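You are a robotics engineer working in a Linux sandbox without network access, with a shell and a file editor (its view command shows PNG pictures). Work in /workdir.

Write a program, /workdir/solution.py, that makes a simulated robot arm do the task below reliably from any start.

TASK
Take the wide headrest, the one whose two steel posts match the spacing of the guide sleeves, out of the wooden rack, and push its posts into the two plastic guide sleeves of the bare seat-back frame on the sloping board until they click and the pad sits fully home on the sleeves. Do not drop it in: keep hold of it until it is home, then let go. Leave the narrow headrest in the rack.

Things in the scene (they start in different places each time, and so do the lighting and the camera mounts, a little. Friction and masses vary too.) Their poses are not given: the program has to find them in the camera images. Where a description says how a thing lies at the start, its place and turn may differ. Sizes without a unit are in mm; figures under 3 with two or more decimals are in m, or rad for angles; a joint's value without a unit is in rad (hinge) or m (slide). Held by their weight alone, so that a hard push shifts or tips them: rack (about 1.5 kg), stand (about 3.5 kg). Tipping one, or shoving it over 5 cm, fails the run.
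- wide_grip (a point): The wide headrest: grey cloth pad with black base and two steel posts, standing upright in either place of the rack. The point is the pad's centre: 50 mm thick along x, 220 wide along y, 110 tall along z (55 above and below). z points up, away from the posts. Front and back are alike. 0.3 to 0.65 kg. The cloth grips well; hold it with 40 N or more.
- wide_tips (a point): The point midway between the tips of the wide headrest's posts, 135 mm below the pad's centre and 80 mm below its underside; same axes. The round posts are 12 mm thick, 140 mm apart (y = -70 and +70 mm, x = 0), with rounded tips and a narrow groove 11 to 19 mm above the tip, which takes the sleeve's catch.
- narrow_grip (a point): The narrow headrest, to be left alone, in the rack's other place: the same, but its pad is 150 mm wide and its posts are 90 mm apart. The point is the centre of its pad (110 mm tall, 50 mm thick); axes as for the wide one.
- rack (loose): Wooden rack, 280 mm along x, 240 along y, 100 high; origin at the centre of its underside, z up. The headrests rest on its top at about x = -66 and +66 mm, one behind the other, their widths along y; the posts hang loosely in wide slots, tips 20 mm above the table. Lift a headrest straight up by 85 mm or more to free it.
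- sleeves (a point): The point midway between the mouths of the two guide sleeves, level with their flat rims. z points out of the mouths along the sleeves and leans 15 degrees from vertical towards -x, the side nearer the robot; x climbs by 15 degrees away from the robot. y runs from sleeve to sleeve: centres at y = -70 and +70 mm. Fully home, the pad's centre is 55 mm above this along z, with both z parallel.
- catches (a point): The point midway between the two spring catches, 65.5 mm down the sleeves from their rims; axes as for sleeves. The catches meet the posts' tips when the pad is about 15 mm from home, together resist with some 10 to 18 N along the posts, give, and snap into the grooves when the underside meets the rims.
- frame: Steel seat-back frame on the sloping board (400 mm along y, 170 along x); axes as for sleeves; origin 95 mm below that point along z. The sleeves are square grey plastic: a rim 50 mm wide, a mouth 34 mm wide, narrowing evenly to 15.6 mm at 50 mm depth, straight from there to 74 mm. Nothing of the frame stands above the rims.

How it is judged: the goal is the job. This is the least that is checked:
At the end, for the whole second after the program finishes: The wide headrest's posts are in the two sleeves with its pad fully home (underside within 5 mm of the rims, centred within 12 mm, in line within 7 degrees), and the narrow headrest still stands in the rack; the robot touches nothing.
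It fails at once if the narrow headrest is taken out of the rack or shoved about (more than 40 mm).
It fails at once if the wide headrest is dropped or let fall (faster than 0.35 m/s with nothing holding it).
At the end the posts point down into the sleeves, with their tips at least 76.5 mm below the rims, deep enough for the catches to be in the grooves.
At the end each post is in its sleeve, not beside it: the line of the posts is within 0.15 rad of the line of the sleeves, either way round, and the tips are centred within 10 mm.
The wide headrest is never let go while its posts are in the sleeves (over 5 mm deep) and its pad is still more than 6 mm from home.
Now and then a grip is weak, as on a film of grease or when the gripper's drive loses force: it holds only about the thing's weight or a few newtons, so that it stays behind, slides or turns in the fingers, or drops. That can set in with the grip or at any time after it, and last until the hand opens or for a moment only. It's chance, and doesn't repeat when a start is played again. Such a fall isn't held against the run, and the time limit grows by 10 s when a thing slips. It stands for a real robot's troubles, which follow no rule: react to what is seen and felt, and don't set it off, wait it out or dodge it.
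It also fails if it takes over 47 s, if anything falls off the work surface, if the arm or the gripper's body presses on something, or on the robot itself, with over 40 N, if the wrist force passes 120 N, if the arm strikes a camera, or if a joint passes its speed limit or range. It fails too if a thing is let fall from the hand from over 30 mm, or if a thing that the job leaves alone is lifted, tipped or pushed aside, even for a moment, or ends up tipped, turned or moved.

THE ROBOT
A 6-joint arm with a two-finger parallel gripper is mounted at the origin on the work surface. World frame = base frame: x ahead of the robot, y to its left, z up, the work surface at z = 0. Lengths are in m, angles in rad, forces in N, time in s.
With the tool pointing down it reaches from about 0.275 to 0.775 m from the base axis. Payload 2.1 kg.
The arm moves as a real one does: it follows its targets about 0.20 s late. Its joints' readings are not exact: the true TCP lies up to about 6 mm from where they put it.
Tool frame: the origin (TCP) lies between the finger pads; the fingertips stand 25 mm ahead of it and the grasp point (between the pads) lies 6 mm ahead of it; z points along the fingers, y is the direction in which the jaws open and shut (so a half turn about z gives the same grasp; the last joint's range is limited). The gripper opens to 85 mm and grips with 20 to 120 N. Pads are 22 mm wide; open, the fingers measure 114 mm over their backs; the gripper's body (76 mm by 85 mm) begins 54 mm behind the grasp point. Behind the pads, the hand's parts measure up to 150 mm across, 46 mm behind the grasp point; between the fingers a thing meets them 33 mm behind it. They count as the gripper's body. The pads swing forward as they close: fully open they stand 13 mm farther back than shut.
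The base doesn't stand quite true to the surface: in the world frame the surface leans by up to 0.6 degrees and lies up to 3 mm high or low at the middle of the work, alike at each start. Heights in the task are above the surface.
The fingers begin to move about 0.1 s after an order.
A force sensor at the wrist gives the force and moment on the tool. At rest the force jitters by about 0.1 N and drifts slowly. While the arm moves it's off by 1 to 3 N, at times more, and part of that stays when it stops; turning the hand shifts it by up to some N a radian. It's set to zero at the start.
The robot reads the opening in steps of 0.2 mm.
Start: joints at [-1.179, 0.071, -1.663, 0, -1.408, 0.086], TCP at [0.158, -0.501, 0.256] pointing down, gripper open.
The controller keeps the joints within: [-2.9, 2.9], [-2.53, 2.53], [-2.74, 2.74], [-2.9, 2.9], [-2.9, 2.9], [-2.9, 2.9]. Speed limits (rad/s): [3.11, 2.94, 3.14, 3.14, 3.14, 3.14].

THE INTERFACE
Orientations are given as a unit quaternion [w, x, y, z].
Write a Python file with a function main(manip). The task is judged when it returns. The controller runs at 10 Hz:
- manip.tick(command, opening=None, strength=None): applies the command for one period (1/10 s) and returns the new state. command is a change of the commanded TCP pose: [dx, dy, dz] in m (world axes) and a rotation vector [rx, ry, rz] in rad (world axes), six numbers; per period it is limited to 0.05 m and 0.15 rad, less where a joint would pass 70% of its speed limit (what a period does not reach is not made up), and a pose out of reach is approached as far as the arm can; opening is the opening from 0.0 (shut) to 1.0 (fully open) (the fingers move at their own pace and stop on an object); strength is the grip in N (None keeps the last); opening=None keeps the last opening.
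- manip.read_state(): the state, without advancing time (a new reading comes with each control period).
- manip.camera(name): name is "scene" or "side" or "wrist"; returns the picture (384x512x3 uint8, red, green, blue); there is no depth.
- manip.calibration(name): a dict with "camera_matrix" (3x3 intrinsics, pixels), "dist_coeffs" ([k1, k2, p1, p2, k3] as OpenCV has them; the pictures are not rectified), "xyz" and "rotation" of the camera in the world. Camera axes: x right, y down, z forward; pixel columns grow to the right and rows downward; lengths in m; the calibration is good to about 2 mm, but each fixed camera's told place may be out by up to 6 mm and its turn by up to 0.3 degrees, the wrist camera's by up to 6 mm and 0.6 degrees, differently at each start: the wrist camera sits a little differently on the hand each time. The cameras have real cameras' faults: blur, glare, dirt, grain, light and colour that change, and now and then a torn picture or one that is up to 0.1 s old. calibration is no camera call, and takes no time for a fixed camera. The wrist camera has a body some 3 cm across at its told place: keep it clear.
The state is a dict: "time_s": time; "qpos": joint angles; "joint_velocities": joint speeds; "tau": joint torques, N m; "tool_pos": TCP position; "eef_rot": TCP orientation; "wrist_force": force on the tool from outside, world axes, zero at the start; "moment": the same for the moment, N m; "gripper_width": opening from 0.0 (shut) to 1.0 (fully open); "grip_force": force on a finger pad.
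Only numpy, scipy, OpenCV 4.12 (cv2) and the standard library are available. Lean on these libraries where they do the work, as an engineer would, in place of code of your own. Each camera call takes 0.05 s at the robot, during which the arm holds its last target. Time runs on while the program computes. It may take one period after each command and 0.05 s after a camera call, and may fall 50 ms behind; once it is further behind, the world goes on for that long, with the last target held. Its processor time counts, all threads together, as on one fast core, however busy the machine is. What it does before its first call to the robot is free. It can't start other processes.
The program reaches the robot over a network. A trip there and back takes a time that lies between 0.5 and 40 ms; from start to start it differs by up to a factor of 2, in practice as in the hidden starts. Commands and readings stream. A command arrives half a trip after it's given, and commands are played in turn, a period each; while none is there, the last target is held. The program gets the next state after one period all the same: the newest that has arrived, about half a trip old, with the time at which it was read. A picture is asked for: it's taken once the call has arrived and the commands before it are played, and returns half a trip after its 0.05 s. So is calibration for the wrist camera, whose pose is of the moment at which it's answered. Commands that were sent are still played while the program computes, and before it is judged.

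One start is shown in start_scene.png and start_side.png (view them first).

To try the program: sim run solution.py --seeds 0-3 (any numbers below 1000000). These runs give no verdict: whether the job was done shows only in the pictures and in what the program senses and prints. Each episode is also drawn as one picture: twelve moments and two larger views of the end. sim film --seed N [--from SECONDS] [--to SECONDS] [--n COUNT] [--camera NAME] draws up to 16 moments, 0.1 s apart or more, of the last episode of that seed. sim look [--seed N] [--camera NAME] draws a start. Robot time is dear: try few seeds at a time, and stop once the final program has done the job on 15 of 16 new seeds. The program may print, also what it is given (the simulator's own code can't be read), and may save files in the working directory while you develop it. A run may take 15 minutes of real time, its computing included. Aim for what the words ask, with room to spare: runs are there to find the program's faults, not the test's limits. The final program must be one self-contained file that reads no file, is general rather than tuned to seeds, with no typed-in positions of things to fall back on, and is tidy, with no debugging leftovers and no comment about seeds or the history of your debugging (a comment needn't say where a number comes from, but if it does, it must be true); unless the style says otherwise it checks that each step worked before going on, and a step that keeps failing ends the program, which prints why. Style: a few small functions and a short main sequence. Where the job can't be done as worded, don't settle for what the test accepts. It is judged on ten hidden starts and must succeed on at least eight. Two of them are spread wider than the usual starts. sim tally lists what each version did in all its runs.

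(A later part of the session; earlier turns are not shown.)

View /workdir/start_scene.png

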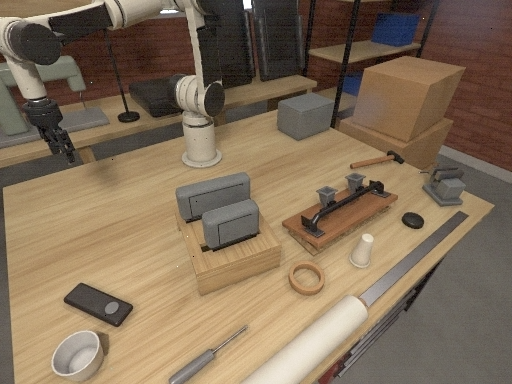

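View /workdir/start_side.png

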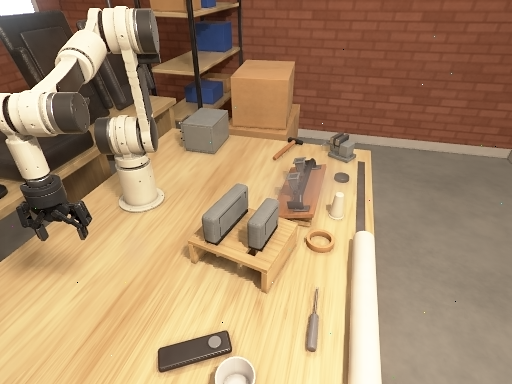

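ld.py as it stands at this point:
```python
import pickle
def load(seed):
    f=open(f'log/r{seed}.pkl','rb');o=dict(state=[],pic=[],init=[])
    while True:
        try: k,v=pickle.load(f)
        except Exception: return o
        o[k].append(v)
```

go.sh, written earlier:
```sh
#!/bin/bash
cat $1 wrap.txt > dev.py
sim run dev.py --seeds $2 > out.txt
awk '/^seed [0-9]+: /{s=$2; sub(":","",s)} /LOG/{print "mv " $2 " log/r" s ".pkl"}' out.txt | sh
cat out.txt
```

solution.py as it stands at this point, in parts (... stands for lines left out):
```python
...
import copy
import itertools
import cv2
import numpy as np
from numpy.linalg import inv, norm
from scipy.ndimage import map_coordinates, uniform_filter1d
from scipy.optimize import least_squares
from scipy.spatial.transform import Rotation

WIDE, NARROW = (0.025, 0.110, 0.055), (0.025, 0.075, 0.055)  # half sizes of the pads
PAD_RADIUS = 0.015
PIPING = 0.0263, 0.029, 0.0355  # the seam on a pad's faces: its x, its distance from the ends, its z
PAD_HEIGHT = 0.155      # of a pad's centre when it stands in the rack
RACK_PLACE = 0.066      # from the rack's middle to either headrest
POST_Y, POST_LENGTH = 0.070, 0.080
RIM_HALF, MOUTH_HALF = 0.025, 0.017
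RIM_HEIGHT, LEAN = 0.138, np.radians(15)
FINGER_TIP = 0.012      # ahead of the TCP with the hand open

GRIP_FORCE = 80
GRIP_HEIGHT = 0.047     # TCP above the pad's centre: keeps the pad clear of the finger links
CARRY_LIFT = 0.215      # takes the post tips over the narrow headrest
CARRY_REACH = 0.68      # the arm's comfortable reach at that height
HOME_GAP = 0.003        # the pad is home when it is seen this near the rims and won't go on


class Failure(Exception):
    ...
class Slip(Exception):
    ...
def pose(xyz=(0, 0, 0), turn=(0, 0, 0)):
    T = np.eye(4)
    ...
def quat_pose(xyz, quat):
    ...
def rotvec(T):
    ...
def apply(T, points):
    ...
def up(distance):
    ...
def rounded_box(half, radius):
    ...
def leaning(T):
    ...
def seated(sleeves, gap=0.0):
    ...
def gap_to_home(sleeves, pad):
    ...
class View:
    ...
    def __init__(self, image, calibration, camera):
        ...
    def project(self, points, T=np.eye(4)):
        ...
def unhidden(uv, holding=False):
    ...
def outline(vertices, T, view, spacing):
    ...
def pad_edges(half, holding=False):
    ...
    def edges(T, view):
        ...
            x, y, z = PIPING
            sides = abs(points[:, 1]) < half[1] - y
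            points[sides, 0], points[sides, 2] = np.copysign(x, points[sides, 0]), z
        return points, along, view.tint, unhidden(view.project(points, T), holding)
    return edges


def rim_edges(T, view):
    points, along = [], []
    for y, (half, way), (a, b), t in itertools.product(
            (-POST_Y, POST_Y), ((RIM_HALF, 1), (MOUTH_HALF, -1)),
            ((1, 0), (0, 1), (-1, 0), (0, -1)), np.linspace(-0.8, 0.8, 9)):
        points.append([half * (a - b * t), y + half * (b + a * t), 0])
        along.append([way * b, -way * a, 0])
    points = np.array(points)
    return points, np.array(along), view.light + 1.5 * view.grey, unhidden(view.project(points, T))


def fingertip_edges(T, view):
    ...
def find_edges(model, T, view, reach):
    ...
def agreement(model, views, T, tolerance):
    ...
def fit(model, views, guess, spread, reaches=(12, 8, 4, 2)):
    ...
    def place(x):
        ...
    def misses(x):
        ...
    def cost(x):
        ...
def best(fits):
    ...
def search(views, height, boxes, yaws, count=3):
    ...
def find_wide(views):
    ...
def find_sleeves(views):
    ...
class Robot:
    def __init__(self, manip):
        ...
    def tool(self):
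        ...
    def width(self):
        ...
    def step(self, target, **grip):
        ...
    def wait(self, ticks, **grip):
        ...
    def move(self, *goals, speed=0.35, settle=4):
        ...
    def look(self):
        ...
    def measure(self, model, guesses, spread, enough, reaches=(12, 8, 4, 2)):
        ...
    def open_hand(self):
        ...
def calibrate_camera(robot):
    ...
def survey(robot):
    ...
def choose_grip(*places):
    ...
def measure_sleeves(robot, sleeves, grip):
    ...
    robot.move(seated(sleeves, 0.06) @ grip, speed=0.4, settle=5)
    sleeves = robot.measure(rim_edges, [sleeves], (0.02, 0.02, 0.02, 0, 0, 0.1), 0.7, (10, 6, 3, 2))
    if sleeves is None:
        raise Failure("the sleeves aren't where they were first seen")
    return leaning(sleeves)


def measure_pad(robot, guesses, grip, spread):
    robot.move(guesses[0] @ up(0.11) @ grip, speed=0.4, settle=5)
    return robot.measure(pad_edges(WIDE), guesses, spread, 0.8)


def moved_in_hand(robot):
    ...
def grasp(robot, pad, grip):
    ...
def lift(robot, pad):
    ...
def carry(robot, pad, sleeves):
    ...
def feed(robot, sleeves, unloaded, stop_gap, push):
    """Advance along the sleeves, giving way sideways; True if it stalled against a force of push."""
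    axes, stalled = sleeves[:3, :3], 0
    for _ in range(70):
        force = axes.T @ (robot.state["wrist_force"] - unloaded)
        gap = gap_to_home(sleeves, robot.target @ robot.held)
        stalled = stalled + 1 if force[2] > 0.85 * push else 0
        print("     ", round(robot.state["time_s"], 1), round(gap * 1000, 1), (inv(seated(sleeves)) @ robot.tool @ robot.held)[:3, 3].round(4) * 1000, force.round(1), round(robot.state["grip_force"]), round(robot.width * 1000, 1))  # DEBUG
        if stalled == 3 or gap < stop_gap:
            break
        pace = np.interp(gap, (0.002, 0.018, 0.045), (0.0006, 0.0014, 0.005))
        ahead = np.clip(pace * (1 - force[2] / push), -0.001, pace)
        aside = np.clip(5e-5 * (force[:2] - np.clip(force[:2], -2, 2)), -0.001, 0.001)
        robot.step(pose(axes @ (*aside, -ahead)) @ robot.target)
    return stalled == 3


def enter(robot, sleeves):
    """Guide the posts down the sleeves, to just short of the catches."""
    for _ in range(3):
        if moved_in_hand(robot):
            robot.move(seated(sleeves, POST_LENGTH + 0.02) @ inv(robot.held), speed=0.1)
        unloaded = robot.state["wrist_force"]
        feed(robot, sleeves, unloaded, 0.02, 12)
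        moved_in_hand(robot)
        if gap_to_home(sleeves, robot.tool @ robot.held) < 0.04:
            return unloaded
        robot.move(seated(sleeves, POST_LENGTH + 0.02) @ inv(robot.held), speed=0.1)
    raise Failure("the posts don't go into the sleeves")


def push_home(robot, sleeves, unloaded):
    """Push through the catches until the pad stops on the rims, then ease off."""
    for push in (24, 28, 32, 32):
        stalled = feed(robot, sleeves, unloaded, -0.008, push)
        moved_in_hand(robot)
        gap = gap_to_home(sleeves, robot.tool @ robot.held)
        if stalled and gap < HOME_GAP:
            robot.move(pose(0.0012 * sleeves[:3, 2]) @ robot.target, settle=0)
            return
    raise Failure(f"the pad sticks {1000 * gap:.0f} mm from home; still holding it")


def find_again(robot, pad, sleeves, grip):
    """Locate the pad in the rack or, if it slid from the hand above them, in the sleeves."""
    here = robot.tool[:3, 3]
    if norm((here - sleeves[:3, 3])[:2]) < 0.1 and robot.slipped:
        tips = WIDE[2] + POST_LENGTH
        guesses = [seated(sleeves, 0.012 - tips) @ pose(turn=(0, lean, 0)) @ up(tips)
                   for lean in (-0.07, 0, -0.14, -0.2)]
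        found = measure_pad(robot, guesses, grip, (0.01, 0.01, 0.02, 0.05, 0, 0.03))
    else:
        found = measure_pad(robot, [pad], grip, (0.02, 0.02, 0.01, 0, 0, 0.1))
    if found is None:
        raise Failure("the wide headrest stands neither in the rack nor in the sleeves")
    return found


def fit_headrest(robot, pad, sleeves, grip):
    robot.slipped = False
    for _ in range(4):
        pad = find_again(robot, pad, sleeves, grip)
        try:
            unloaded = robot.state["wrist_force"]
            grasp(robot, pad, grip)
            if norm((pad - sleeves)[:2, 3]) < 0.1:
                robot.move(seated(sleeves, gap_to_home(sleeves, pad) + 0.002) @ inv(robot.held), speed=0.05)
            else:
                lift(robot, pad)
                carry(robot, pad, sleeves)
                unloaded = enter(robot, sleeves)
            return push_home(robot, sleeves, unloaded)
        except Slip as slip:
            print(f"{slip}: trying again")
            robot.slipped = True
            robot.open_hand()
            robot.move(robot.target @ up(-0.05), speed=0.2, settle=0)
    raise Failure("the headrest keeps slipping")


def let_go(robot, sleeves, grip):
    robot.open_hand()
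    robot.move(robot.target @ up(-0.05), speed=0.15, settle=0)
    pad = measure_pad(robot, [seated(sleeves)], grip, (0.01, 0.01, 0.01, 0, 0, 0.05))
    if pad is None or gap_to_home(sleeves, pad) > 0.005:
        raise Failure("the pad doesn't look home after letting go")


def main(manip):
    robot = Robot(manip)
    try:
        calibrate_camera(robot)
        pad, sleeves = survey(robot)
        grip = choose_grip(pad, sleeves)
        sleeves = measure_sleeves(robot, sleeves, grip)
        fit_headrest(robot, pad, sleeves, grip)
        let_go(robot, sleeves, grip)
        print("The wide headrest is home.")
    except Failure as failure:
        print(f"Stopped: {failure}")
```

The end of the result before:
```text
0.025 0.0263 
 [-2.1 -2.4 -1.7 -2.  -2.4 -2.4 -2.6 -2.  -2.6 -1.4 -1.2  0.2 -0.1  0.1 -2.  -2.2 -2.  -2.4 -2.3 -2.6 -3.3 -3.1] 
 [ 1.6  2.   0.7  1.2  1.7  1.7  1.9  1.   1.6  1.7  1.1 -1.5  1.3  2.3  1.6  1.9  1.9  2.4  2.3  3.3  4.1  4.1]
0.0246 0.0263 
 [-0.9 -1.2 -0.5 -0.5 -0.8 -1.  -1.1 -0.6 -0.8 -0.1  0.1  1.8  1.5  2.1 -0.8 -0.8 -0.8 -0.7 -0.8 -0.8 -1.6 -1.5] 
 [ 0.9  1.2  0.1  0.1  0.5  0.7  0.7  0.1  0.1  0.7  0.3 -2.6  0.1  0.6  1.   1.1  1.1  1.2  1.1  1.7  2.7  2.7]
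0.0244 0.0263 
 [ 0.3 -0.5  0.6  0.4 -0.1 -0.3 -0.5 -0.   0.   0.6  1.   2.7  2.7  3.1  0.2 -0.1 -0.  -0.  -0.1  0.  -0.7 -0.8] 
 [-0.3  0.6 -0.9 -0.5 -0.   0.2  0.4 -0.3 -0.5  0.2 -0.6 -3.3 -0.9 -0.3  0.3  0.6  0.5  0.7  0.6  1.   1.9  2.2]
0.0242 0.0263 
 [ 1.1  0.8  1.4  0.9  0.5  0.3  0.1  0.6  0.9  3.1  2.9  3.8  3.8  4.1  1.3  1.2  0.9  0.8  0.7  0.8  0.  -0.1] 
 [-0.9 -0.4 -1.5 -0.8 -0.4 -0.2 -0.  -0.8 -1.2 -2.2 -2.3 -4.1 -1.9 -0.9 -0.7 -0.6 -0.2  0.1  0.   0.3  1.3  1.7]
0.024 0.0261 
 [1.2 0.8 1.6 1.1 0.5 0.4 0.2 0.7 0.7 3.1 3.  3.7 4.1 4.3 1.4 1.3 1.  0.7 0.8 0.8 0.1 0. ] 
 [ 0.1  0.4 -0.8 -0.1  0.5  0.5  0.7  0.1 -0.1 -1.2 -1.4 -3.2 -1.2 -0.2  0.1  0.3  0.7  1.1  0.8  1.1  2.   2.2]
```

```bash
cd /workdir; python3 - <<'E'
s=open('solution.py').read()
s=s.replace("WIDE, NARROW = (0.025, 0.110, 0.055), (0.025, 0.075, 0.055)","WIDE, NARROW = (0.0246, 0.110, 0.055), (0.0246, 0.075, 0.055)")
s=s.replace("GRIP_HEIGHT = 0.047","GRIP_HEIGHT = 0.042")
s=s.replace('''def rim_edges(''','''def pivoted_pad_edges(T, view):
    """The wide pad's edges, with T the pose of the point between its posts' tips."""
    points, *rest = pad_edges(WIDE)(T @ up(TIP_DEPTH), view)
    return points + (0, 0, TIP_DEPTH), *rest


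def rim_edges(''')
s=s.replace("POST_Y, POST_LENGTH = 0.070, 0.080\n","POST_Y, POST_LENGTH = 0.070, 0.080\nTIP_DEPTH = WIDE[2] + POST_LENGTH  # of the posts' tips below the pad's centre\n")
a=s.index("def measure_pad");b=s.index("def grasp")
s=s[:a]+'''def pad_in_rack(robot, pad, grip):
    robot.move(pad @ up(0.11) @ grip, speed=0.4, settle=5)
    pad = robot.measure(pad_edges(WIDE), [pad], (0.02, 0.02, 0.01, 0, 0, 0.1), 0.75)
    if pad is None:
        raise Failure("the wide headrest isn't standing in the rack")
    return pad


def pad_in_sleeves(robot, sleeves, grip):
    """Look at the pad standing free in the sleeves; short of home, it leans about its tips."""
    robot.move(seated(sleeves, 0.11) @ grip, speed=0.25, settle=5)
    guesses = [seated(sleeves, 0.005 - TIP_DEPTH) @ pose(turn=(0, -lean, 0)) for lean in (0, 0.1, 0.2)]
    tips = robot.measure(pivoted_pad_edges, guesses, (0, 0.01, 0.02, 0, 0.2, 0.03), 0.7)
    if tips is None:
        raise Failure("the wide headrest isn't standing in the sleeves")
    return tips @ up(TIP_DEPTH)


def moved_in_hand(robot, can_turn=True):
    """Look whether the pad has slid or turned between the jaws, and if so note how it now lies."""
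    model, before = pad_edges(WIDE, holding=True), robot.tool @ robot.held
    guesses = [before @ up(z) for z in (0, -0.015, 0.012)]
    guesses += [before @ pose(turn=(turn, 0, 0)) for turn in (0.2, -0.2) if can_turn]
    pad = robot.measure(model, guesses, (0.002, 0.02, 0.02, 0.1 * can_turn, 0, 0.01), 0.65)
    if pad is None:
        raise Failure("can't see how the headrest lies in the hand")
    gain = agreement(model, [robot.view], pad, 2) - agreement(model, [robot.view], before, 2)
    print("   gain", round(gain, 2))  # DEBUG
    if gain > 0.12:
        robot.held = inv(robot.tool) @ pad
    return gain > 0.12


'''+s[b:]
a=s.index("def enter");b=s.index("def main")
s=s[:a]+'''def enter(robot, sleeves):
    """Guide the posts down to just short of the catches; returns the wrist's force in free air."""
    for attempt in range(3):
        if moved_in_hand(robot) or attempt:
            robot.move(seated(sleeves, POST_LENGTH + 0.02) @ inv(robot.held), speed=0.1)
        unloaded = robot.state["wrist_force"]
        feed(robot, sleeves, unloaded, 0.02, 12)
        if gap_to_home(sleeves, robot.tool @ robot.held) < 0.06:
            return unloaded
        robot.move(pose(0.02 * sleeves[:3, 2]) @ robot.target, speed=0.1)
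    raise Failure("the posts don't go into the sleeves")


def push_home(robot, sleeves, unloaded):
    """Push through the catches until the pad stops on the rims, then ease off.

    If the grip is weak, the hand slides on down the pad until its links do the pushing.
    """
    moved_in_hand(robot, can_turn=False)
    for push in (24, 24, 24, 24, 24, 28, 32):
        stalled = feed(robot, sleeves, unloaded, -0.008, push)
        slid = moved_in_hand(robot, can_turn=False)
        gap = gap_to_home(sleeves, robot.tool @ robot.held)
        print("   gap", round(gap * 1000, 1), stalled, slid)  # DEBUG
        if (stalled or slid) and gap < HOME_GAP:
            return robot.move(pose(0.0012 * sleeves[:3, 2]) @ robot.target, settle=0)
    raise Failure(f"the pad won't seat ({1000 * gap:.0f} mm from home), so the hand keeps hold")


def take_and_fit(robot, pad, sleeves, grip):
    pad = pad_in_rack(robot, pad, grip)
    grasp(robot, pad, grip)
    lift(robot, pad)
    carry(robot, pad, sleeves)
    push_home(robot, sleeves, enter(robot, sleeves))


def retake_and_fit(robot, sleeves, grip):
    """Finish the job on a headrest that has slid from the hand into the sleeves."""
    pad, unloaded = pad_in_sleeves(robot, sleeves, grip), robot.state["wrist_force"]
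    grasp(robot, pad, grip)
    if abs((inv(sleeves) @ pad)[0, 3]) > 0.005:
        robot.move(seated(sleeves, gap_to_home(sleeves, pad)) @ inv(robot.held), speed=0.05)
    push_home(robot, sleeves, unloaded)


def let_go(robot):
    robot.open_hand()
    robot.move(robot.target @ up(-0.05), speed=0.15, settle=0)


def fit_headrest(robot, pad, sleeves, grip):
    """Do the job; after a slip, start again from wherever the headrest was left."""
    over_sleeves = False
    for _ in range(4):
        try:
            if over_sleeves:
                return retake_and_fit(robot, sleeves, grip)
            return take_and_fit(robot, pad, sleeves, grip)
        except Slip as slip:
            print(f"Slip: {slip}")
            over_sleeves = norm((robot.tool - sleeves)[:2, 3]) < norm((robot.tool - pad)[:2, 3])
            let_go(robot)
    raise Failure("the headrest keeps slipping")


def check_home(robot, sleeves, grip):
    gap = gap_to_home(sleeves, pad_in_sleeves(robot, sleeves, grip))
    if gap > 0.005:
        raise Failure(f"after letting go, the pad is seen {1000 * gap:.0f} mm from home")


'''+s[b:]
s=s.replace("        let_go(robot, sleeves, grip)\n","        let_go(robot)\n        check_home(robot, sleeves, grip)\n")
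s=s.replace('''        print("     ", round''','''        if _ % 4 == 0 or stalled == 3: print("     ", round''')
open('solution.py','w').write(s)
E
./go.sh solution.py 100-103
```

```text
seed 100: stopped at 18.77 s: joint 6 passed its speed limit (18.77 s, 0.31 s of it while the program computed)
  peaks (forces smoothed over 0.04 s; joint_speed as a share of its limit): {'wrist_N': 12.98, 'joint_speed': 1.53}
  printed:
    LOG log/1ae429.pkl
       measure 0.0 0.98 [-5.4  0.2 -2.6] [-0. -0. -0.]
       survey 0.9 0.99 [ 0.391 -0.232  0.155] 0.14 [0.527 0.335 0.142] -0.22
       measure 6.6 0.99 [-1.2  3.2 -5.8] [ 0.    0.   -0.27]
       measure 9.1 0.99 [ 0.6  1.5 -5.4] [0.   0.   0.37]
       measure 11.7 0.99 [ 0.6 -1.5  4.6] [0.   0.   0.41]
       measure 12.5 0.99 [ 0.1  0.3 -0.6] [ 0.46 -0.    0.1 ]
       gain 0.0
       measure 16.5 0.89 [ 0.1  0.4 -0.7] [ 0.34 -0.    0.12]
       gain -0.01
          16.5 100.0 [  0.7  -0.2 101.4] [0. 0. 0.] 83 48.1
          17.0 80.0 [-0.1  0.1 90.4] [-0.3 -0.3  0.7] 83 48.1
          17.4 60.6 [ 0.2 -0.1 71.1] [-0.4 -0.5 -0.5] 83 48.1
          17.8 40.8 [ 0.2 -0.1 51.2] [-0.3  0.3  1.3] 83 48.1
          18.2 26.9 [ 0.2 -0.1 33.8] [ 0.1  0.2 -0.6] 83 48.1
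          18.6 18.5 [ 0.2 -0.2 22.8] [-0.6 -1.4 -0.3] 83 48.1
       measure 18.6 0.95 [ 0.1 -0.1 -0.3] [-0.   -0.    0.13]
       gain 0.0
          18.6 18.5 [ 0.2 -0.2 22.8] [-0.6 -1.4 -0.3] 83 48.1
seed 101: stopped at 19.27 s: joint 6 passed its speed limit (19.27 s, 0.38 s of it while the program computed)
  peaks (forces smoothed over 0.04 s; joint_speed as a share of its limit): {'wrist_N': 13.36, 'joint_speed': 1.36}
  printed:
    LOG log/c865ed.pkl
       measure 0.0 0.91 [-3.8  1.4 -3.8] [-0.  0. -0.]
       survey 0.89 0.98 [0.616 0.345 0.155] 0.24 [ 0.468 -0.222  0.14 ] 0.06
       measure 6.8 0.98 [-2.3  0.1 -7.8] [-0.    0.   -0.25]
       measure 9.3 1.0 [ 5.8 -1.5 -0.5] [0.   0.   1.25]
       measure 11.9 1.0 [-0.2  0.1  1.6] [0.   0.   0.48]
       measure 12.8 1.0 [-0.   0.3  0.6] [ 0.62  0.   -0.  ]
       gain 0.0
       measure 16.8 0.91 [0.  0.3 0.4] [ 0.58 -0.   -0.06]
       gain -0.0
          16.8 100.0 [  0.8  -0.2 101.8] [0. 0. 0.] 83 48.1
          17.2 80.4 [-0.1 -0.6 90.4] [ 0.3  0.4 -0.4] 83 48.1
          17.6 60.4 [ 0.1 -0.2 71. ] [ 0.2  0.4 -0.5] 83 48.1
          18.0 40.4 [ 0.2 -0.2 51.1] [ 0.3 -1.1 -0.3] 83 48.1
          18.4 26.1 [ 0.1 -0.2 33.1] [ 0.2  0.4 -0.1] 83 48.1
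       measure 18.7 0.88 [ 0.   0.  -0.4] [ 0.   -0.   -0.06]
       gain 0.0
          18.7 19.6 [ 0.2 -0.2 24.4] [-0.1 -0.5 -0. ] 83 48.1
          19.2 14.0 [ 0.4 -0.4 17.3] [-0.3 -1.7  0.7] 83 48.1
seed 102: stopped at 18.90 s: joint 6 passed its speed limit (18.9 s, 0.38 s of it while the program computed)
  peaks (forces smoothed over 0.04 s; joint_speed as a share of its limit): {'wrist_N': 28.52, 'joint_speed': 2.18}
  printed:
    LOG log/ba7bfd.pkl
       measure 0.0 1.0 [0.3 0.1 3.5] [-0.  0.  0.]
       survey 0.92 0.99 [ 0.558 -0.167  0.155] -0.03 [0.418 0.21  0.141] -0.09
       measure 6.8 0.94 [-0.4  2.6 -5.9] [0.   0.   0.04]
       measure 8.9 1.0 [ 0.2  1.8 -5.2] [ 0.    0.   -0.22]
       measure 11.4 0.99 [ 0.3 -1.   3.3] [0.   0.   0.23]
       measure 12.3 0.99 [ 0.1  0.5 -0.8] [ 0.71 -0.    0.07]
       gain -0.0
       measure 15.8 0.74 [-0.   2.8 -2.7] [-1.09 -0.    0.07]
       gain -0.02
          15.8 100.0 [  0.7  -0.2 101.6] [0. 0. 0.] 83 48.0
          16.2 80.5 [ 0.   0.1 90.6] [-1.1 -0.3  0.4] 83 48.0
          16.6 61.5 [ 0.2 -0.1 71.5] [-0.3  0.4  0.7] 83 48.0
          17.0 42.0 [ 0.2 -0.1 52.4] [-0.6  0.7 -1.3] 83 48.0
          17.4 27.0 [ 0.2 -0.2 34.2] [-0.3 -0.7 -0.2] 83 48.0
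          17.8 18.6 [ 0.2 -0.3 22.9] [-0.7 -2.5  4.8] 83 48.0
       measure 17.8 0.89 [ 0.   0.1 -3.2] [-0.    0.    0.17]
       gain 0.04
          17.8 18.6 [ 0.2 -0.3 22.9] [-0.7 -2.5  4.8] 83 48.0
          18.3 14.7 [ 0.5 -0.3 17. ] [ 1.  -1.8  4.7] 83 48.0
          18.7 10.7 [ 0.3 -0.3 13. ] [ 1.8 -1.7  1.8] 83 48.0
seed 103: stopped at 18.57 s: joint 6 passed its speed limit (18.57 s, 0.34 s of it while the program computed)
  peaks (forces smoothed over 0.04 s; joint_speed as a share of its limit): {'wrist_N': 12.62, 'joint_speed': 1.1}
  printed:
    LOG log/41ffea.pkl
       measure 0.0 0.97 [-4.2  3.4 -1.6] [-0.  0.  0.]
       survey 0.95 0.99 [0.398 0.288 0.155] 0.25 [ 0.446 -0.151  0.139] 0.19
       measure 6.7 1.0 [-1.2  0.3 -5.7] [-0.    0.   -0.13]
       measure 8.8 1.0 [ 1.  -0.5 -0.4] [ 0.    0.   -0.19]
       measure 11.5 1.0 [-0.1 -0.1  1.5] [0.   0.   0.32]
       measure 12.4 1.0 [ 0.  -0.2 -0.3] [-0.15 -0.   -0.  ]
       gain 0.0
       measure 15.8 0.9 [-0.2  0.5  0.9] [0.68 0.   0.11]
       gain 0.0
          15.8 100.0 [ 6.000e-01 -1.000e-01  1.016e+02] [0. 0. 0.] 83 48.1
          16.3 80.3 [-0.  -0.5 90.6] [-0.1  0.3  0.3] 83 48.1
          16.7 61.5 [ 0.2 -0.1 71.5] [-0.2  0.7 -0.1] 83 48.1
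          17.1 41.9 [ 0.2 -0.2 52.1] [-1.3  1.   0.2] 83 48.1
          17.5 27.4 [ 0.1 -0.2 34.6] [-0.2  0.6  0.2] 83 48.1
          17.9 18.9 [ 0.1 -0.4 23.3] [-0.5  1.  -0.1] 83 48.1
       measure 17.9 0.87 [-0.2  0.1  0.1] [ 0.   -0.    0.08]
       gain -0.01
          17.9 18.9 [ 0.1 -0.4 23.3] [-0.5  1.  -0.1] 83 48.1
          18.4 13.5 [ 0.2 -0.4 16.6] [-0.1 -0.7  1.1] 83 48.1
seed 100 drawn, picture: /workdir/pics/film_18_100.png
seed 101 drawn, picture: /workdir/pics/film_18_101.png
seed 102 drawn, picture: /workdir/pics/film_18_102.png
seed 103 drawn, picture: /workdir/pics/film_18_103.png
4 run
```

```bash
cd /workdir; cat > t10.py <<'E'
from ld import load
import numpy as np,sys
np.set_printoptions(precision=3,suppress=True,linewidth=220)
for r in sys.argv[1:]:
    print(r)
    for s in load(r)['state'][-12:]: print(round(s['time_s'],2),s['qpos'],s['joint_velocities'],s['wrist_force'].round(1),s['moment'].round(2),round(s['grip_force'],1),round(s['gripper_width']*85,1),np.abs(s['cmd'][3:]).max().round(4),s['tau'][3:].round(2))
E
python3 t10.py 100 101 102 103 7a; sim film --seed 102 --from 18.3 --to 18.9 --n 6 --camera wrist;  sim film --seed 100 --from 18.4 --to 18.8 --n 4 --camera scene
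```

```text
100
17.56 [ 0.804  0.141 -1.575 -0.233 -1.295 -0.483] [-0.02   0.038 -0.054 -0.004  0.093  0.003] [ 0.7  0.2 -2.7] [0.07 0.36 0.01] 82.8 48.1 0.0 [-2.39  0.92  0.12]
17.66 [ 0.802  0.145 -1.581 -0.233 -1.286 -0.483] [-0.02   0.038 -0.053 -0.004  0.095  0.001] [ 0.6  0.3 -2.4] [0.09 0.36 0.  ] 82.8 48.1 0.0 [-2.4   0.97  0.1 ]
17.76 [ 0.8    0.149 -1.586 -0.233 -1.276 -0.483] [-0.02   0.04  -0.051 -0.003  0.095  0.002] [-0.2  1.2 -1.8] [0.09 0.36 0.01] 82.8 48.1 0.0 [-2.42  0.96  0.09]
17.86 [ 0.798  0.153 -1.591 -0.234 -1.267 -0.483] [-0.02   0.041 -0.049 -0.004  0.089  0.003] [-0.   0.4 -2.7] [0.08 0.36 0.  ] 82.8 48.1 0.0 [-2.39  0.89  0.14]
17.96 [ 0.796  0.157 -1.596 -0.234 -1.258 -0.482] [-0.018  0.037 -0.042 -0.004  0.084  0.001] [-0.   0.5 -2.6] [0.08 0.36 0.01] 82.8 48.1 0.0 [-2.36  0.95  0.1 ]
18.06 [ 0.794  0.16  -1.6   -0.234 -1.251 -0.482] [-0.017  0.035 -0.038 -0.003  0.076  0.002] [-0.3  1.6 -2.5] [ 0.08  0.36 -0.  ] 82.8 48.1 0.0 [-2.39  0.92  0.14]
18.16 [ 0.793  0.164 -1.603 -0.235 -1.243 -0.482] [-0.013  0.032 -0.034 -0.003  0.067  0.002] [ 0.7  0.8 -3.5] [0.08 0.35 0.  ] 82.8 48.1 0.0 [-2.39  0.89  0.08]
18.26 [ 0.792  0.167 -1.606 -0.235 -1.237 -0.482] [-0.013  0.028 -0.029 -0.003  0.058  0.003] [-0.  -0.2 -3.1] [-0.09  0.4  -0.04] 82.8 48.1 0.0 [-2.25  1.14  0.09]
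18.36 [ 0.79   0.169 -1.609 -0.236 -1.232 -0.482] [-0.012  0.026 -0.025 -0.002  0.053  0.001] [-0.1 -0.6 -2.8] [-0.12  0.41 -0.05] 82.8 48.1 0.0 [-2.21  1.19  0.11]
18.46 [ 0.789  0.172 -1.611 -0.236 -1.227 -0.482] [-0.01   0.023 -0.022 -0.002  0.048  0.001] [-1.2 -0.7 -3.7] [-0.15  0.41 -0.06] 82.8 48.1 0.0 [-2.24  1.22  0.14]
18.56 [ 0.788  0.174 -1.613 -0.236 -1.223 -0.481] [-0.008  0.02  -0.019 -0.002  0.04   0.001] [-0.5 -0.5 -3.3] [-0.15  0.42 -0.06] 82.8 48.1 0.0 [-2.2   1.23  0.12]
18.73 [ 0.787  0.177 -1.616 -0.237 -1.218 -0.481] [-0.006  0.009 -0.006  0.003  0.011  0.031] [-1.7 -1.4  0.7] [-0.44  0.6  -0.12] 83.2 48.1 0.0 [-1.93  1.76  0.14]
101
18.03 [-0.466 -0.242 -1.927  0.137 -1.229  1.025] [ 0.015  0.053 -0.053  0.001  0.105  0.001] [ 0.1 -0.8 -5.4] [-0.02  0.52 -0.  ] 83.2 48.1 0.0 [0.07 1.49 0.1 ]
18.13 [-0.465 -0.236 -1.932  0.137 -1.219  1.025] [ 0.015  0.053 -0.051  0.002  0.104  0.001] [-0.3  0.9 -6.4] [-0.03  0.5  -0.  ] 83.2 48.1 0.0 [0.08 1.46 0.09]
18.23 [-0.463 -0.231 -1.937  0.137 -1.209  1.025] [ 0.014  0.051 -0.047  0.003  0.098  0.   ] [-0.8  0.9 -5.7] [-0.02  0.49 -0.02] 83.2 48.1 0.0 [0.03 1.46 0.12]
18.33 [-0.462 -0.226 -1.942  0.137 -1.2    1.025] [ 0.013  0.045 -0.041  0.001  0.086  0.002] [ 0.   0.6 -5.1] [-0.04  0.51 -0.02] 83.2 48.1 0.0 [0.04 1.51 0.12]
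18.43 [-0.461 -0.222 -1.945  0.137 -1.191  1.025] [ 0.012  0.041 -0.035  0.001  0.075  0.001] [-0.1  0.6 -5.3] [-0.02  0.5  -0.02] 83.2 48.1 0.0 [0.05 1.46 0.12]
18.53 [-0.46  -0.218 -1.949  0.138 -1.184  1.025] [ 0.011  0.037 -0.029  0.002  0.067  0.   ] [-0.2 -0.4 -5.7] [-0.04  0.51 -0.02] 83.2 48.1 0.0 [0.07 1.49 0.09]
18.63 [-0.459 -0.215 -1.951  0.138 -1.178  1.025] [ 0.008  0.031 -0.024  0.001  0.059 -0.001] [ 0.1 -0.5 -5.7] [-0.01  0.51 -0.  ] 83.2 48.1 0.0 [0.04 1.45 0.13]
18.73 [-0.458 -0.212 -1.954  0.138 -1.173  1.025] [ 0.006  0.029 -0.022  0.001  0.051  0.   ] [-0.3 -0.3 -5.2] [-0.04  0.51 -0.  ] 83.2 48.1 0.0 [0.07 1.48 0.13]
18.9 [-0.457 -0.208 -1.957  0.138 -1.166  1.025] [ 0.004  0.016 -0.012  0.002  0.029 -0.   ] [-0.4 -0.  -5.7] [-0.01  0.5  -0.01] 83.2 48.1 0.0 [0.   1.48 0.14]
19.0 [-0.457 -0.206 -1.958  0.138 -1.163  1.025] [ 0.003  0.015 -0.011  0.001  0.029 -0.   ] [ 0.1  0.1 -5.7] [-0.02  0.5  -0.01] 83.2 48.1 0.0 [0.06 1.46 0.09]
19.1 [-0.456 -0.205 -1.959  0.138 -1.16   1.025] [ 0.003  0.018 -0.013  0.001  0.03   0.   ] [-0.4 -0.4 -5.9] [-0.01  0.5  -0.02] 83.2 48.1 0.0 [0.07 1.5  0.12]
19.2 [-0.456 -0.203 -1.96   0.138 -1.157  1.025] [ 0.002  0.016 -0.009  0.01   0.03   0.032] [-0.6 -1.5 -4.5] [-0.36  0.35 -0.11] 83.3 48.1 0.0 [0.12 1.11 0.06]
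102
17.64 [ 0.737 -0.352 -2.093 -0.204 -1.226 -0.686] [-0.014  0.031 -0.03  -0.001  0.064 -0.002] [ 0.1 -0.5 -4.3] [-0.16  0.46 -0.06] 82.9 48.0 0.0 [-2.27  1.39 -0.1 ]
17.74 [ 0.736 -0.349 -2.096 -0.204 -1.22  -0.687] [-0.011  0.027 -0.025 -0.002  0.055 -0.001] [-0.3 -0.5 -4.4] [-0.19  0.47 -0.06] 82.9 48.0 0.0 [-2.22  1.41 -0.09]
17.84 [ 0.735 -0.346 -2.099 -0.204 -1.215 -0.687] [-0.012  0.022 -0.017 -0.017  0.034 -0.   ] [-1.8 -2.1 -0.1] [-0.46  0.46 -0.14] 83.3 48.0 0.0 [-1.79  1.7  -0.14]
18.01 [ 0.733 -0.344 -2.101 -0.205 -1.209 -0.687] [-0.003  0.012 -0.011  0.001  0.029 -0.   ] [-2.9 -2.8  3.9] [-0.62  0.63 -0.37] 83.8 48.0 0.0 [-0.72  2.08 -0.25]
18.11 [ 0.733 -0.342 -2.102 -0.205 -1.206 -0.687] [-0.004  0.013 -0.014 -0.001  0.031  0.001] [-2.7 -2.   3.6] [-0.5   0.53 -0.34] 83.7 48.0 0.0 [-0.42  1.86 -0.24]
18.21 [ 0.732 -0.341 -2.104 -0.205 -1.203 -0.687] [-0.006  0.014 -0.015  0.003  0.026 -0.003] [-1.3 -1.7  1.1] [-0.47  0.22 -0.32] 83.5 48.0 0.0 [-0.14  1.54 -0.28]
18.31 [ 0.732 -0.34  -2.105 -0.205 -1.201 -0.687] [-0.006  0.012 -0.013  0.001  0.021 -0.004] [-0.1 -1.5  0.3] [-0.5  -0.03 -0.28] 83.3 48.0 0.0 [ 0.02  1.29 -0.26]
18.41 [ 0.731 -0.339 -2.106 -0.205 -1.199 -0.687] [-0.005  0.013 -0.013  0.003  0.024 -0.003] [ 1.  -1.6 -1.2] [-0.56 -0.18 -0.22] 83.2 48.0 0.0 [ 0.16  1.14 -0.18]
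18.51 [ 0.731 -0.337 -2.107 -0.205 -1.197 -0.687] [-0.005  0.012 -0.009  0.002  0.022 -0.001] [ 1.6 -2.2 -1.7] [-0.57 -0.27 -0.17] 83.2 48.0 0.0 [ 0.17  1.09 -0.1 ]
18.61 [ 0.73  -0.336 -2.108 -0.205 -1.195 -0.687] [-0.004  0.01  -0.009  0.002  0.023 -0.001] [ 1.4 -1.9 -1.8] [-0.58 -0.3  -0.15] 83.2 48.0 0.0 [ 0.18  1.07 -0.14]
18.71 [ 0.73  -0.335 -2.109 -0.205 -1.193 -0.687] [-0.006  0.012 -0.01   0.005  0.028  0.013] [ 1.4 -1.6 -2.3] [-0.58 -0.29 -0.14] 83.1 48.0 0.0 [ 0.24  1.09 -0.11]
18.81 [ 0.729 -0.334 -2.11  -0.203 -1.189 -0.687] [ 0.021  0.022 -0.028 -0.402 -0.117  0.184] [  8.   14.8 -12. ] [ 0.66 -0.88  0.15] 140.1 48.0 0.0 [-2.25 -0.51 -0.02]
103
17.29 [-0.354 -0.378 -2.048  0.14  -1.248  1.008] [ 0.017  0.046 -0.053 -0.001  0.101  0.002] [-0.1  0.2 -2.8] [-0.05  0.33  0.01] 82.8 48.1 0.0 [-0.85  1.27  0.13]
17.39 [-0.352 -0.374 -2.053  0.14  -1.238  1.008] [ 0.014  0.043 -0.045  0.001  0.089  0.002] [-0.   0.8 -3.3] [-0.04  0.36  0.  ] 82.8 48.1 0.0 [-0.81  1.26  0.11]
17.49 [-0.351 -0.37  -2.057  0.14  -1.23   1.008] [ 0.013  0.038 -0.039  0.     0.079  0.002] [ 0.1  0.3 -3.2] [-0.06  0.36 -0.  ] 82.8 48.1 0.0 [-0.7   1.26  0.13]
17.59 [-0.35  -0.366 -2.061  0.14  -1.222  1.008] [ 0.011  0.036 -0.035  0.     0.073 -0.   ] [-0.1 -0.4 -2.8] [-0.07  0.37  0.01] 82.8 48.1 0.0 [-0.58  1.27  0.14]
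17.69 [-0.349 -0.363 -2.064  0.14  -1.216  1.008] [ 0.01   0.033 -0.031  0.002  0.064  0.002] [ 0.   0.1 -3.7] [-0.05  0.34 -0.  ] 82.8 48.1 0.0 [-0.46  1.26  0.14]
17.79 [-0.348 -0.36  -2.067  0.14  -1.21   1.008] [ 0.009  0.028 -0.025 -0.     0.054  0.002] [ 0.1 -0.4 -3.2] [-0.07  0.35 -0.  ] 82.8 48.1 0.0 [-0.26  1.26  0.1 ]
17.89 [-0.347 -0.357 -2.069  0.14  -1.205  1.008] [ 0.008  0.025 -0.022 -0.     0.049  0.001] [-0.3  0.6 -3.5] [-0.06  0.35 -0.01] 82.8 48.1 0.0 [-0.11  1.26  0.1 ]
18.06 [-0.346 -0.354 -2.072  0.14  -1.198  1.008] [ 0.005  0.015 -0.012  0.003  0.026  0.   ] [ 0.4  0.  -3.2] [-0.07  0.35  0.01] 82.8 48.1 0.0 [0.08 1.25 0.09]
18.16 [-0.346 -0.352 -2.074  0.14  -1.195  1.008] [ 0.004  0.013 -0.011  0.003  0.029  0.   ] [-0.3 -0.2 -3. ] [-0.06  0.35  0.  ] 82.8 48.1 0.0 [0.07 1.28 0.12]
18.26 [-0.345 -0.351 -2.075  0.141 -1.192  1.008] [ 0.004  0.015 -0.013  0.002  0.03  -0.   ] [-0.4  0.1 -3.4] [-0.07  0.35  0.  ] 82.8 48.1 0.0 [0.08 1.28 0.12]
18.36 [-0.345 -0.349 -2.076  0.141 -1.189  1.008] [ 0.005  0.016 -0.011 -0.001  0.035  0.001] [ 0.1 -1.  -2.3] [-0.33  0.28 -0.07] 82.8 48.1 0.0 [0.18 1.03 0.11]
18.46 [-0.345 -0.348 -2.077  0.141 -1.186  1.009] [ 0.004  0.014 -0.008  0.001  0.023  0.003] [-0.8 -1.2  1.3] [-0.4   0.21 -0.11] 83.2 48.1 0.0 [0.29 0.89 0.11]
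7a
19.88 [-0.578 -0.307 -2.04   0.121 -1.173  1.088] [ 0.007  0.032 -0.024  0.001  0.057 -0.001] [ 0.3  0.6 -4.6] [0.07 0.43 0.01] 83.1 48.3 0.0 [-0.02  1.44  0.1 ]
19.98 [-0.577 -0.304 -2.043  0.122 -1.168  1.088] [ 0.007  0.029 -0.021  0.001  0.049  0.001] [-0.4 -0.1 -4.5] [ 0.06  0.43 -0.  ] 83.1 48.3 0.0 [0.01 1.45 0.13]
20.08 [-0.577 -0.301 -2.045  0.122 -1.163  1.088] [ 0.006  0.026 -0.017  0.002  0.045 -0.   ] [-0.   0.2 -4.1] [ 0.06  0.44 -0.  ] 83.1 48.3 0.0 [-0.01  1.41  0.14]
20.18 [-0.576 -0.298 -2.046  0.122 -1.159  1.088] [ 0.005  0.023 -0.016  0.001  0.039  0.   ] [ 0.6  0.4 -4.3] [ 0.06  0.41 -0.  ] 83.1 48.3 0.0 [-0.05  1.42  0.08]
20.28 [-0.576 -0.296 -2.048  0.122 -1.155  1.088] [ 0.005  0.022 -0.014  0.     0.036  0.   ] [ 0.3  0.3 -4.3] [0.07 0.42 0.01] 83.1 48.3 0.0 [0.01 1.44 0.1 ]
20.38 [-0.575 -0.294 -2.049  0.122 -1.152  1.088] [ 0.004  0.019 -0.014  0.001  0.033 -0.   ] [-0.1  0.  -4.8] [ 0.07  0.43 -0.01] 83.1 48.3 0.0 [0.   1.43 0.1 ]
20.48 [-0.575 -0.292 -2.05   0.122 -1.149  1.088] [ 0.002  0.018 -0.011  0.001  0.03   0.   ] [-0.5 -0.1 -4.3] [ 0.06  0.41 -0.  ] 83.1 48.3 0.0 [0.03 1.43 0.13]
20.58 [-0.575 -0.291 -2.052  0.122 -1.146  1.088] [ 0.004  0.018 -0.011  0.     0.028  0.001] [-0.2 -0.4 -4.5] [0.08 0.43 0.  ] 83.1 48.3 0.0 [0.01 1.45 0.12]
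20.68 [-0.574 -0.289 -2.053  0.122 -1.143  1.088] [ 0.004  0.016 -0.01   0.     0.026  0.   ] [-0.2 -0.2 -4.4] [ 0.06  0.43 -0.01] 83.1 48.3 0.0 [-0.01  1.45  0.1 ]
20.78 [-0.574 -0.287 -2.054  0.122 -1.141  1.088] [ 0.003  0.015 -0.009  0.001  0.026  0.   ] [-0.1 -0.2 -4.1] [0.06 0.42 0.01] 83.1 48.3 0.0 [-0.    1.43  0.11]
20.88 [-0.574 -0.286 -2.055  0.122 -1.138  1.088] [ 0.003  0.013 -0.008 -0.001  0.024 -0.001] [-0.5  0.1 -3.1] [0.05 0.44 0.  ] 83.2 48.3 0.0 [0.04 1.43 0.13]
20.98 [-0.573 -0.285 -2.055  0.122 -1.137  1.089] [ 0.016  0.016 -0.075 -0.764  0.057  1.036] [-7.2  3.9 -9.7] [0.41 4.58 0.11] 161.7 48.3 0.0 [-2.21  1.9  -0.15]
picture: /workdir/pics/part_6_102.png
picture: /workdir/pics/part_7_100.png
```

View /workdir/pics/part_6_102.png

View /workdir/pics/part_7_100.png

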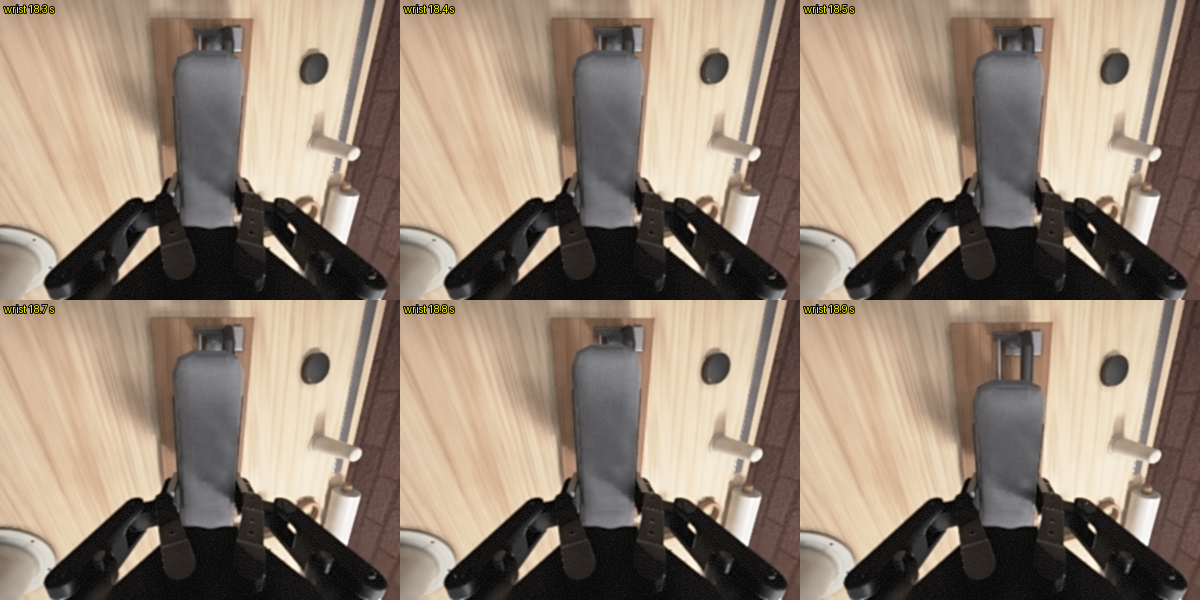

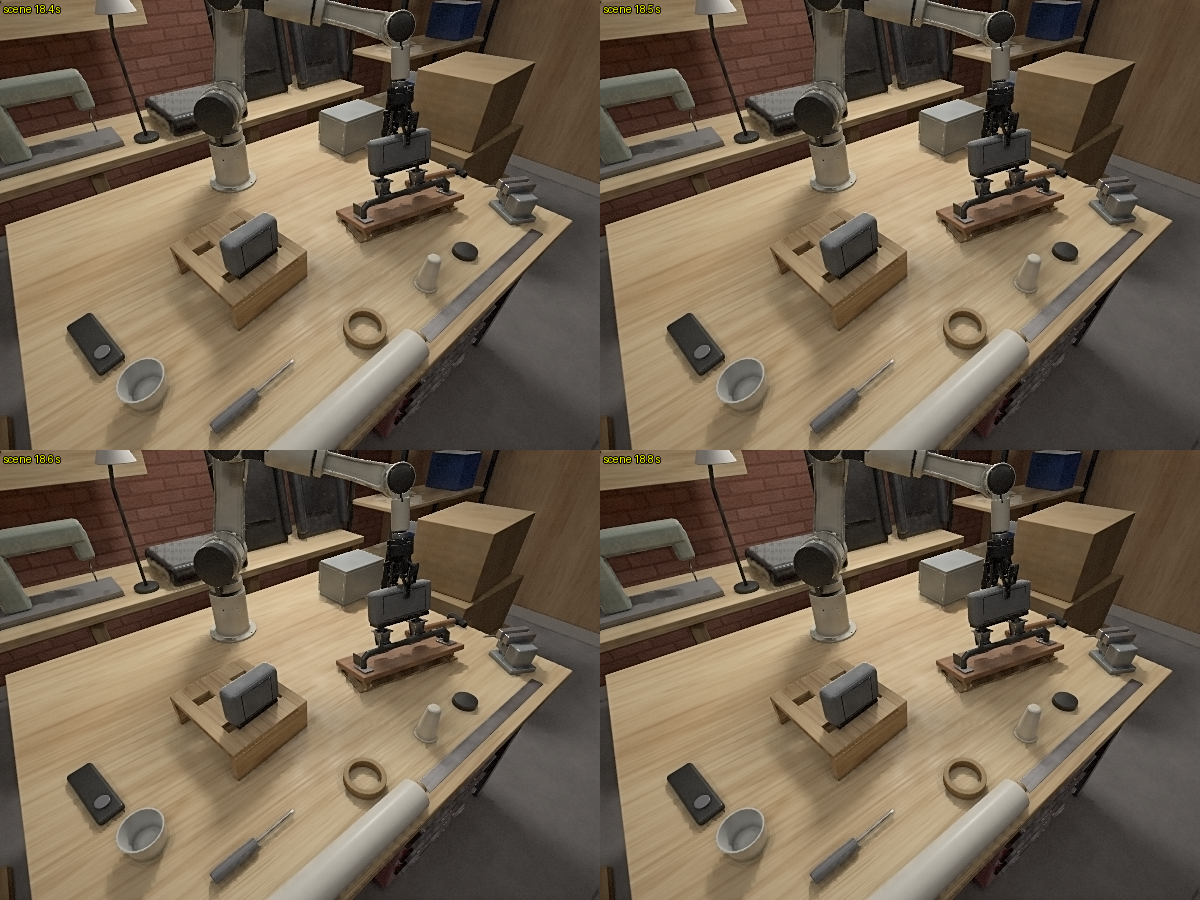

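```bash
cd /workdir; sed 's/^GRIP_FORCE = 80/GRIP_FORCE = 48/' solution.py > x.py; ./go.sh x.py 101,103 | grep -v -E 'measure|gain'
```

```text
seed 101: stopped at 22.09 s: the arm or the gripper's body pressed on something with over 40 N (gripper body on wide_c1) (22.09 s, 0.45 s of it while the program computed)
  peaks (forces smoothed over 0.04 s; joint_speed as a share of its limit): {'wrist_N': 21.56, 'joint_speed': 0.85}
  printed:
    LOG log/4e0711.pkl
       survey 0.89 0.98 [0.616 0.345 0.155] 0.24 [ 0.468 -0.222  0.14 ] 0.06
          16.7 100.0 [  0.8  -0.2 101.8] [0. 0. 0.] 51 48.7
          17.2 80.8 [-0.1 -0.5 90.5] [0.3 0.3 0.6] 51 48.7
          17.6 61.3 [ 0.2 -0.3 71.8] [ 0.1  0.4 -0.4] 51 48.7
          18.0 41.7 [ 0.2 -0.2 52.1] [-0.3 -0.2  0. ] 51 48.7
          18.4 26.9 [ 0.1 -0.2 34. ] [-0.   0.1  1.1] 51 48.7
          18.8 18.7 [ 0.2 -0.2 23. ] [-0.  -0.4  0.3] 51 48.7
          18.8 18.7 [ 0.2 -0.2 23. ] [-0.  -0.4  0.3] 51 48.7
          19.3 13.4 [ 0.4 -0.5 16.6] [-0.1 -1.3  3. ] 51 48.7
          19.7 10.3 [ 0.4 -0.3 12.2] [1.2 0.3 5. ] 51 48.7
          20.1 7.0 [ 0.  -0.1  8.9] [ 1.6 -0.9  1.3] 51 48.7
          20.5 4.1 [ 0.  -0.2  5.8] [1.  0.3 1.2] 51 48.7
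          20.9 1.5 [-0.2 -0.   2.9] [-0.3 -1.9  0.3] 52 48.7
          21.3 -0.3 [ 0.6 -1.1  2.2] [-2.1 -2.  19.3] 53 48.7
          21.6 -0.4 [ 0.8 -1.1  2.2] [-3.2 -0.1 26.8] 54 48.7
       gap 2.2 True False
seed 103: stopped at 20.78 s: the arm or the gripper's body pressed on something with over 40 N (gripper body on wide_c1) (20.78 s, 0.38 s of it while the program computed)
  peaks (forces smoothed over 0.04 s; joint_speed as a share of its limit): {'wrist_N': 24.96, 'joint_speed': 0.98}
  printed:
    LOG log/662c43.pkl
       survey 0.95 0.99 [0.398 0.288 0.155] 0.25 [ 0.446 -0.151  0.139] 0.19
          15.9 100.0 [  0.6  -0.2 101.6] [0. 0. 0.] 50 48.7
          16.3 80.4 [-0.  -0.5 90.5] [-0.  -0.1  0.1] 50 48.7
          16.7 60.9 [ 0.2 -0.2 71.3] [-0.4  0.2 -0.2] 50 48.7
          17.1 41.2 [ 0.2 -0.2 51.6] [-0.5  0.5 -0.5] 50 48.7
          17.5 26.6 [ 0.1 -0.3 33.7] [-0.4  0.3  0.1] 50 48.7
          17.8 20.0 [ 0.1 -0.3 24.9] [-0.4  0.2 -0.1] 50 48.7
          18.3 14.3 [ 0.1 -0.3 17.4] [-0.2 -0.7 -0.2] 50 48.7
          18.7 10.5 [ 0.9 -0.4 13.1] [ 2.3 -0.4  5.7] 50 48.7
          19.1 7.1 [-0.4  0.   8.8] [-1.2 -0.3 -0.1] 50 48.7
          19.5 3.9 [ 0.3 -0.2  5.9] [ 0.6 -0.2  0.3] 50 48.7
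          19.9 1.4 [-0.6  0.1  2.4] [-0.9  0.3 -6. ] 51 48.7
          20.3 -0.9 [ 1.  -0.9  1.6] [ 0.1 -4.8  9.1] 53 48.7
          20.7 -2.2 [ 0.6  0.6 -1.1] [-4.  17.5 14.2] 97 48.9
seed 101 drawn, picture: /workdir/pics/film_20_101.png
seed 103 drawn, picture: /workdir/pics/film_20_103.png
2 run
```

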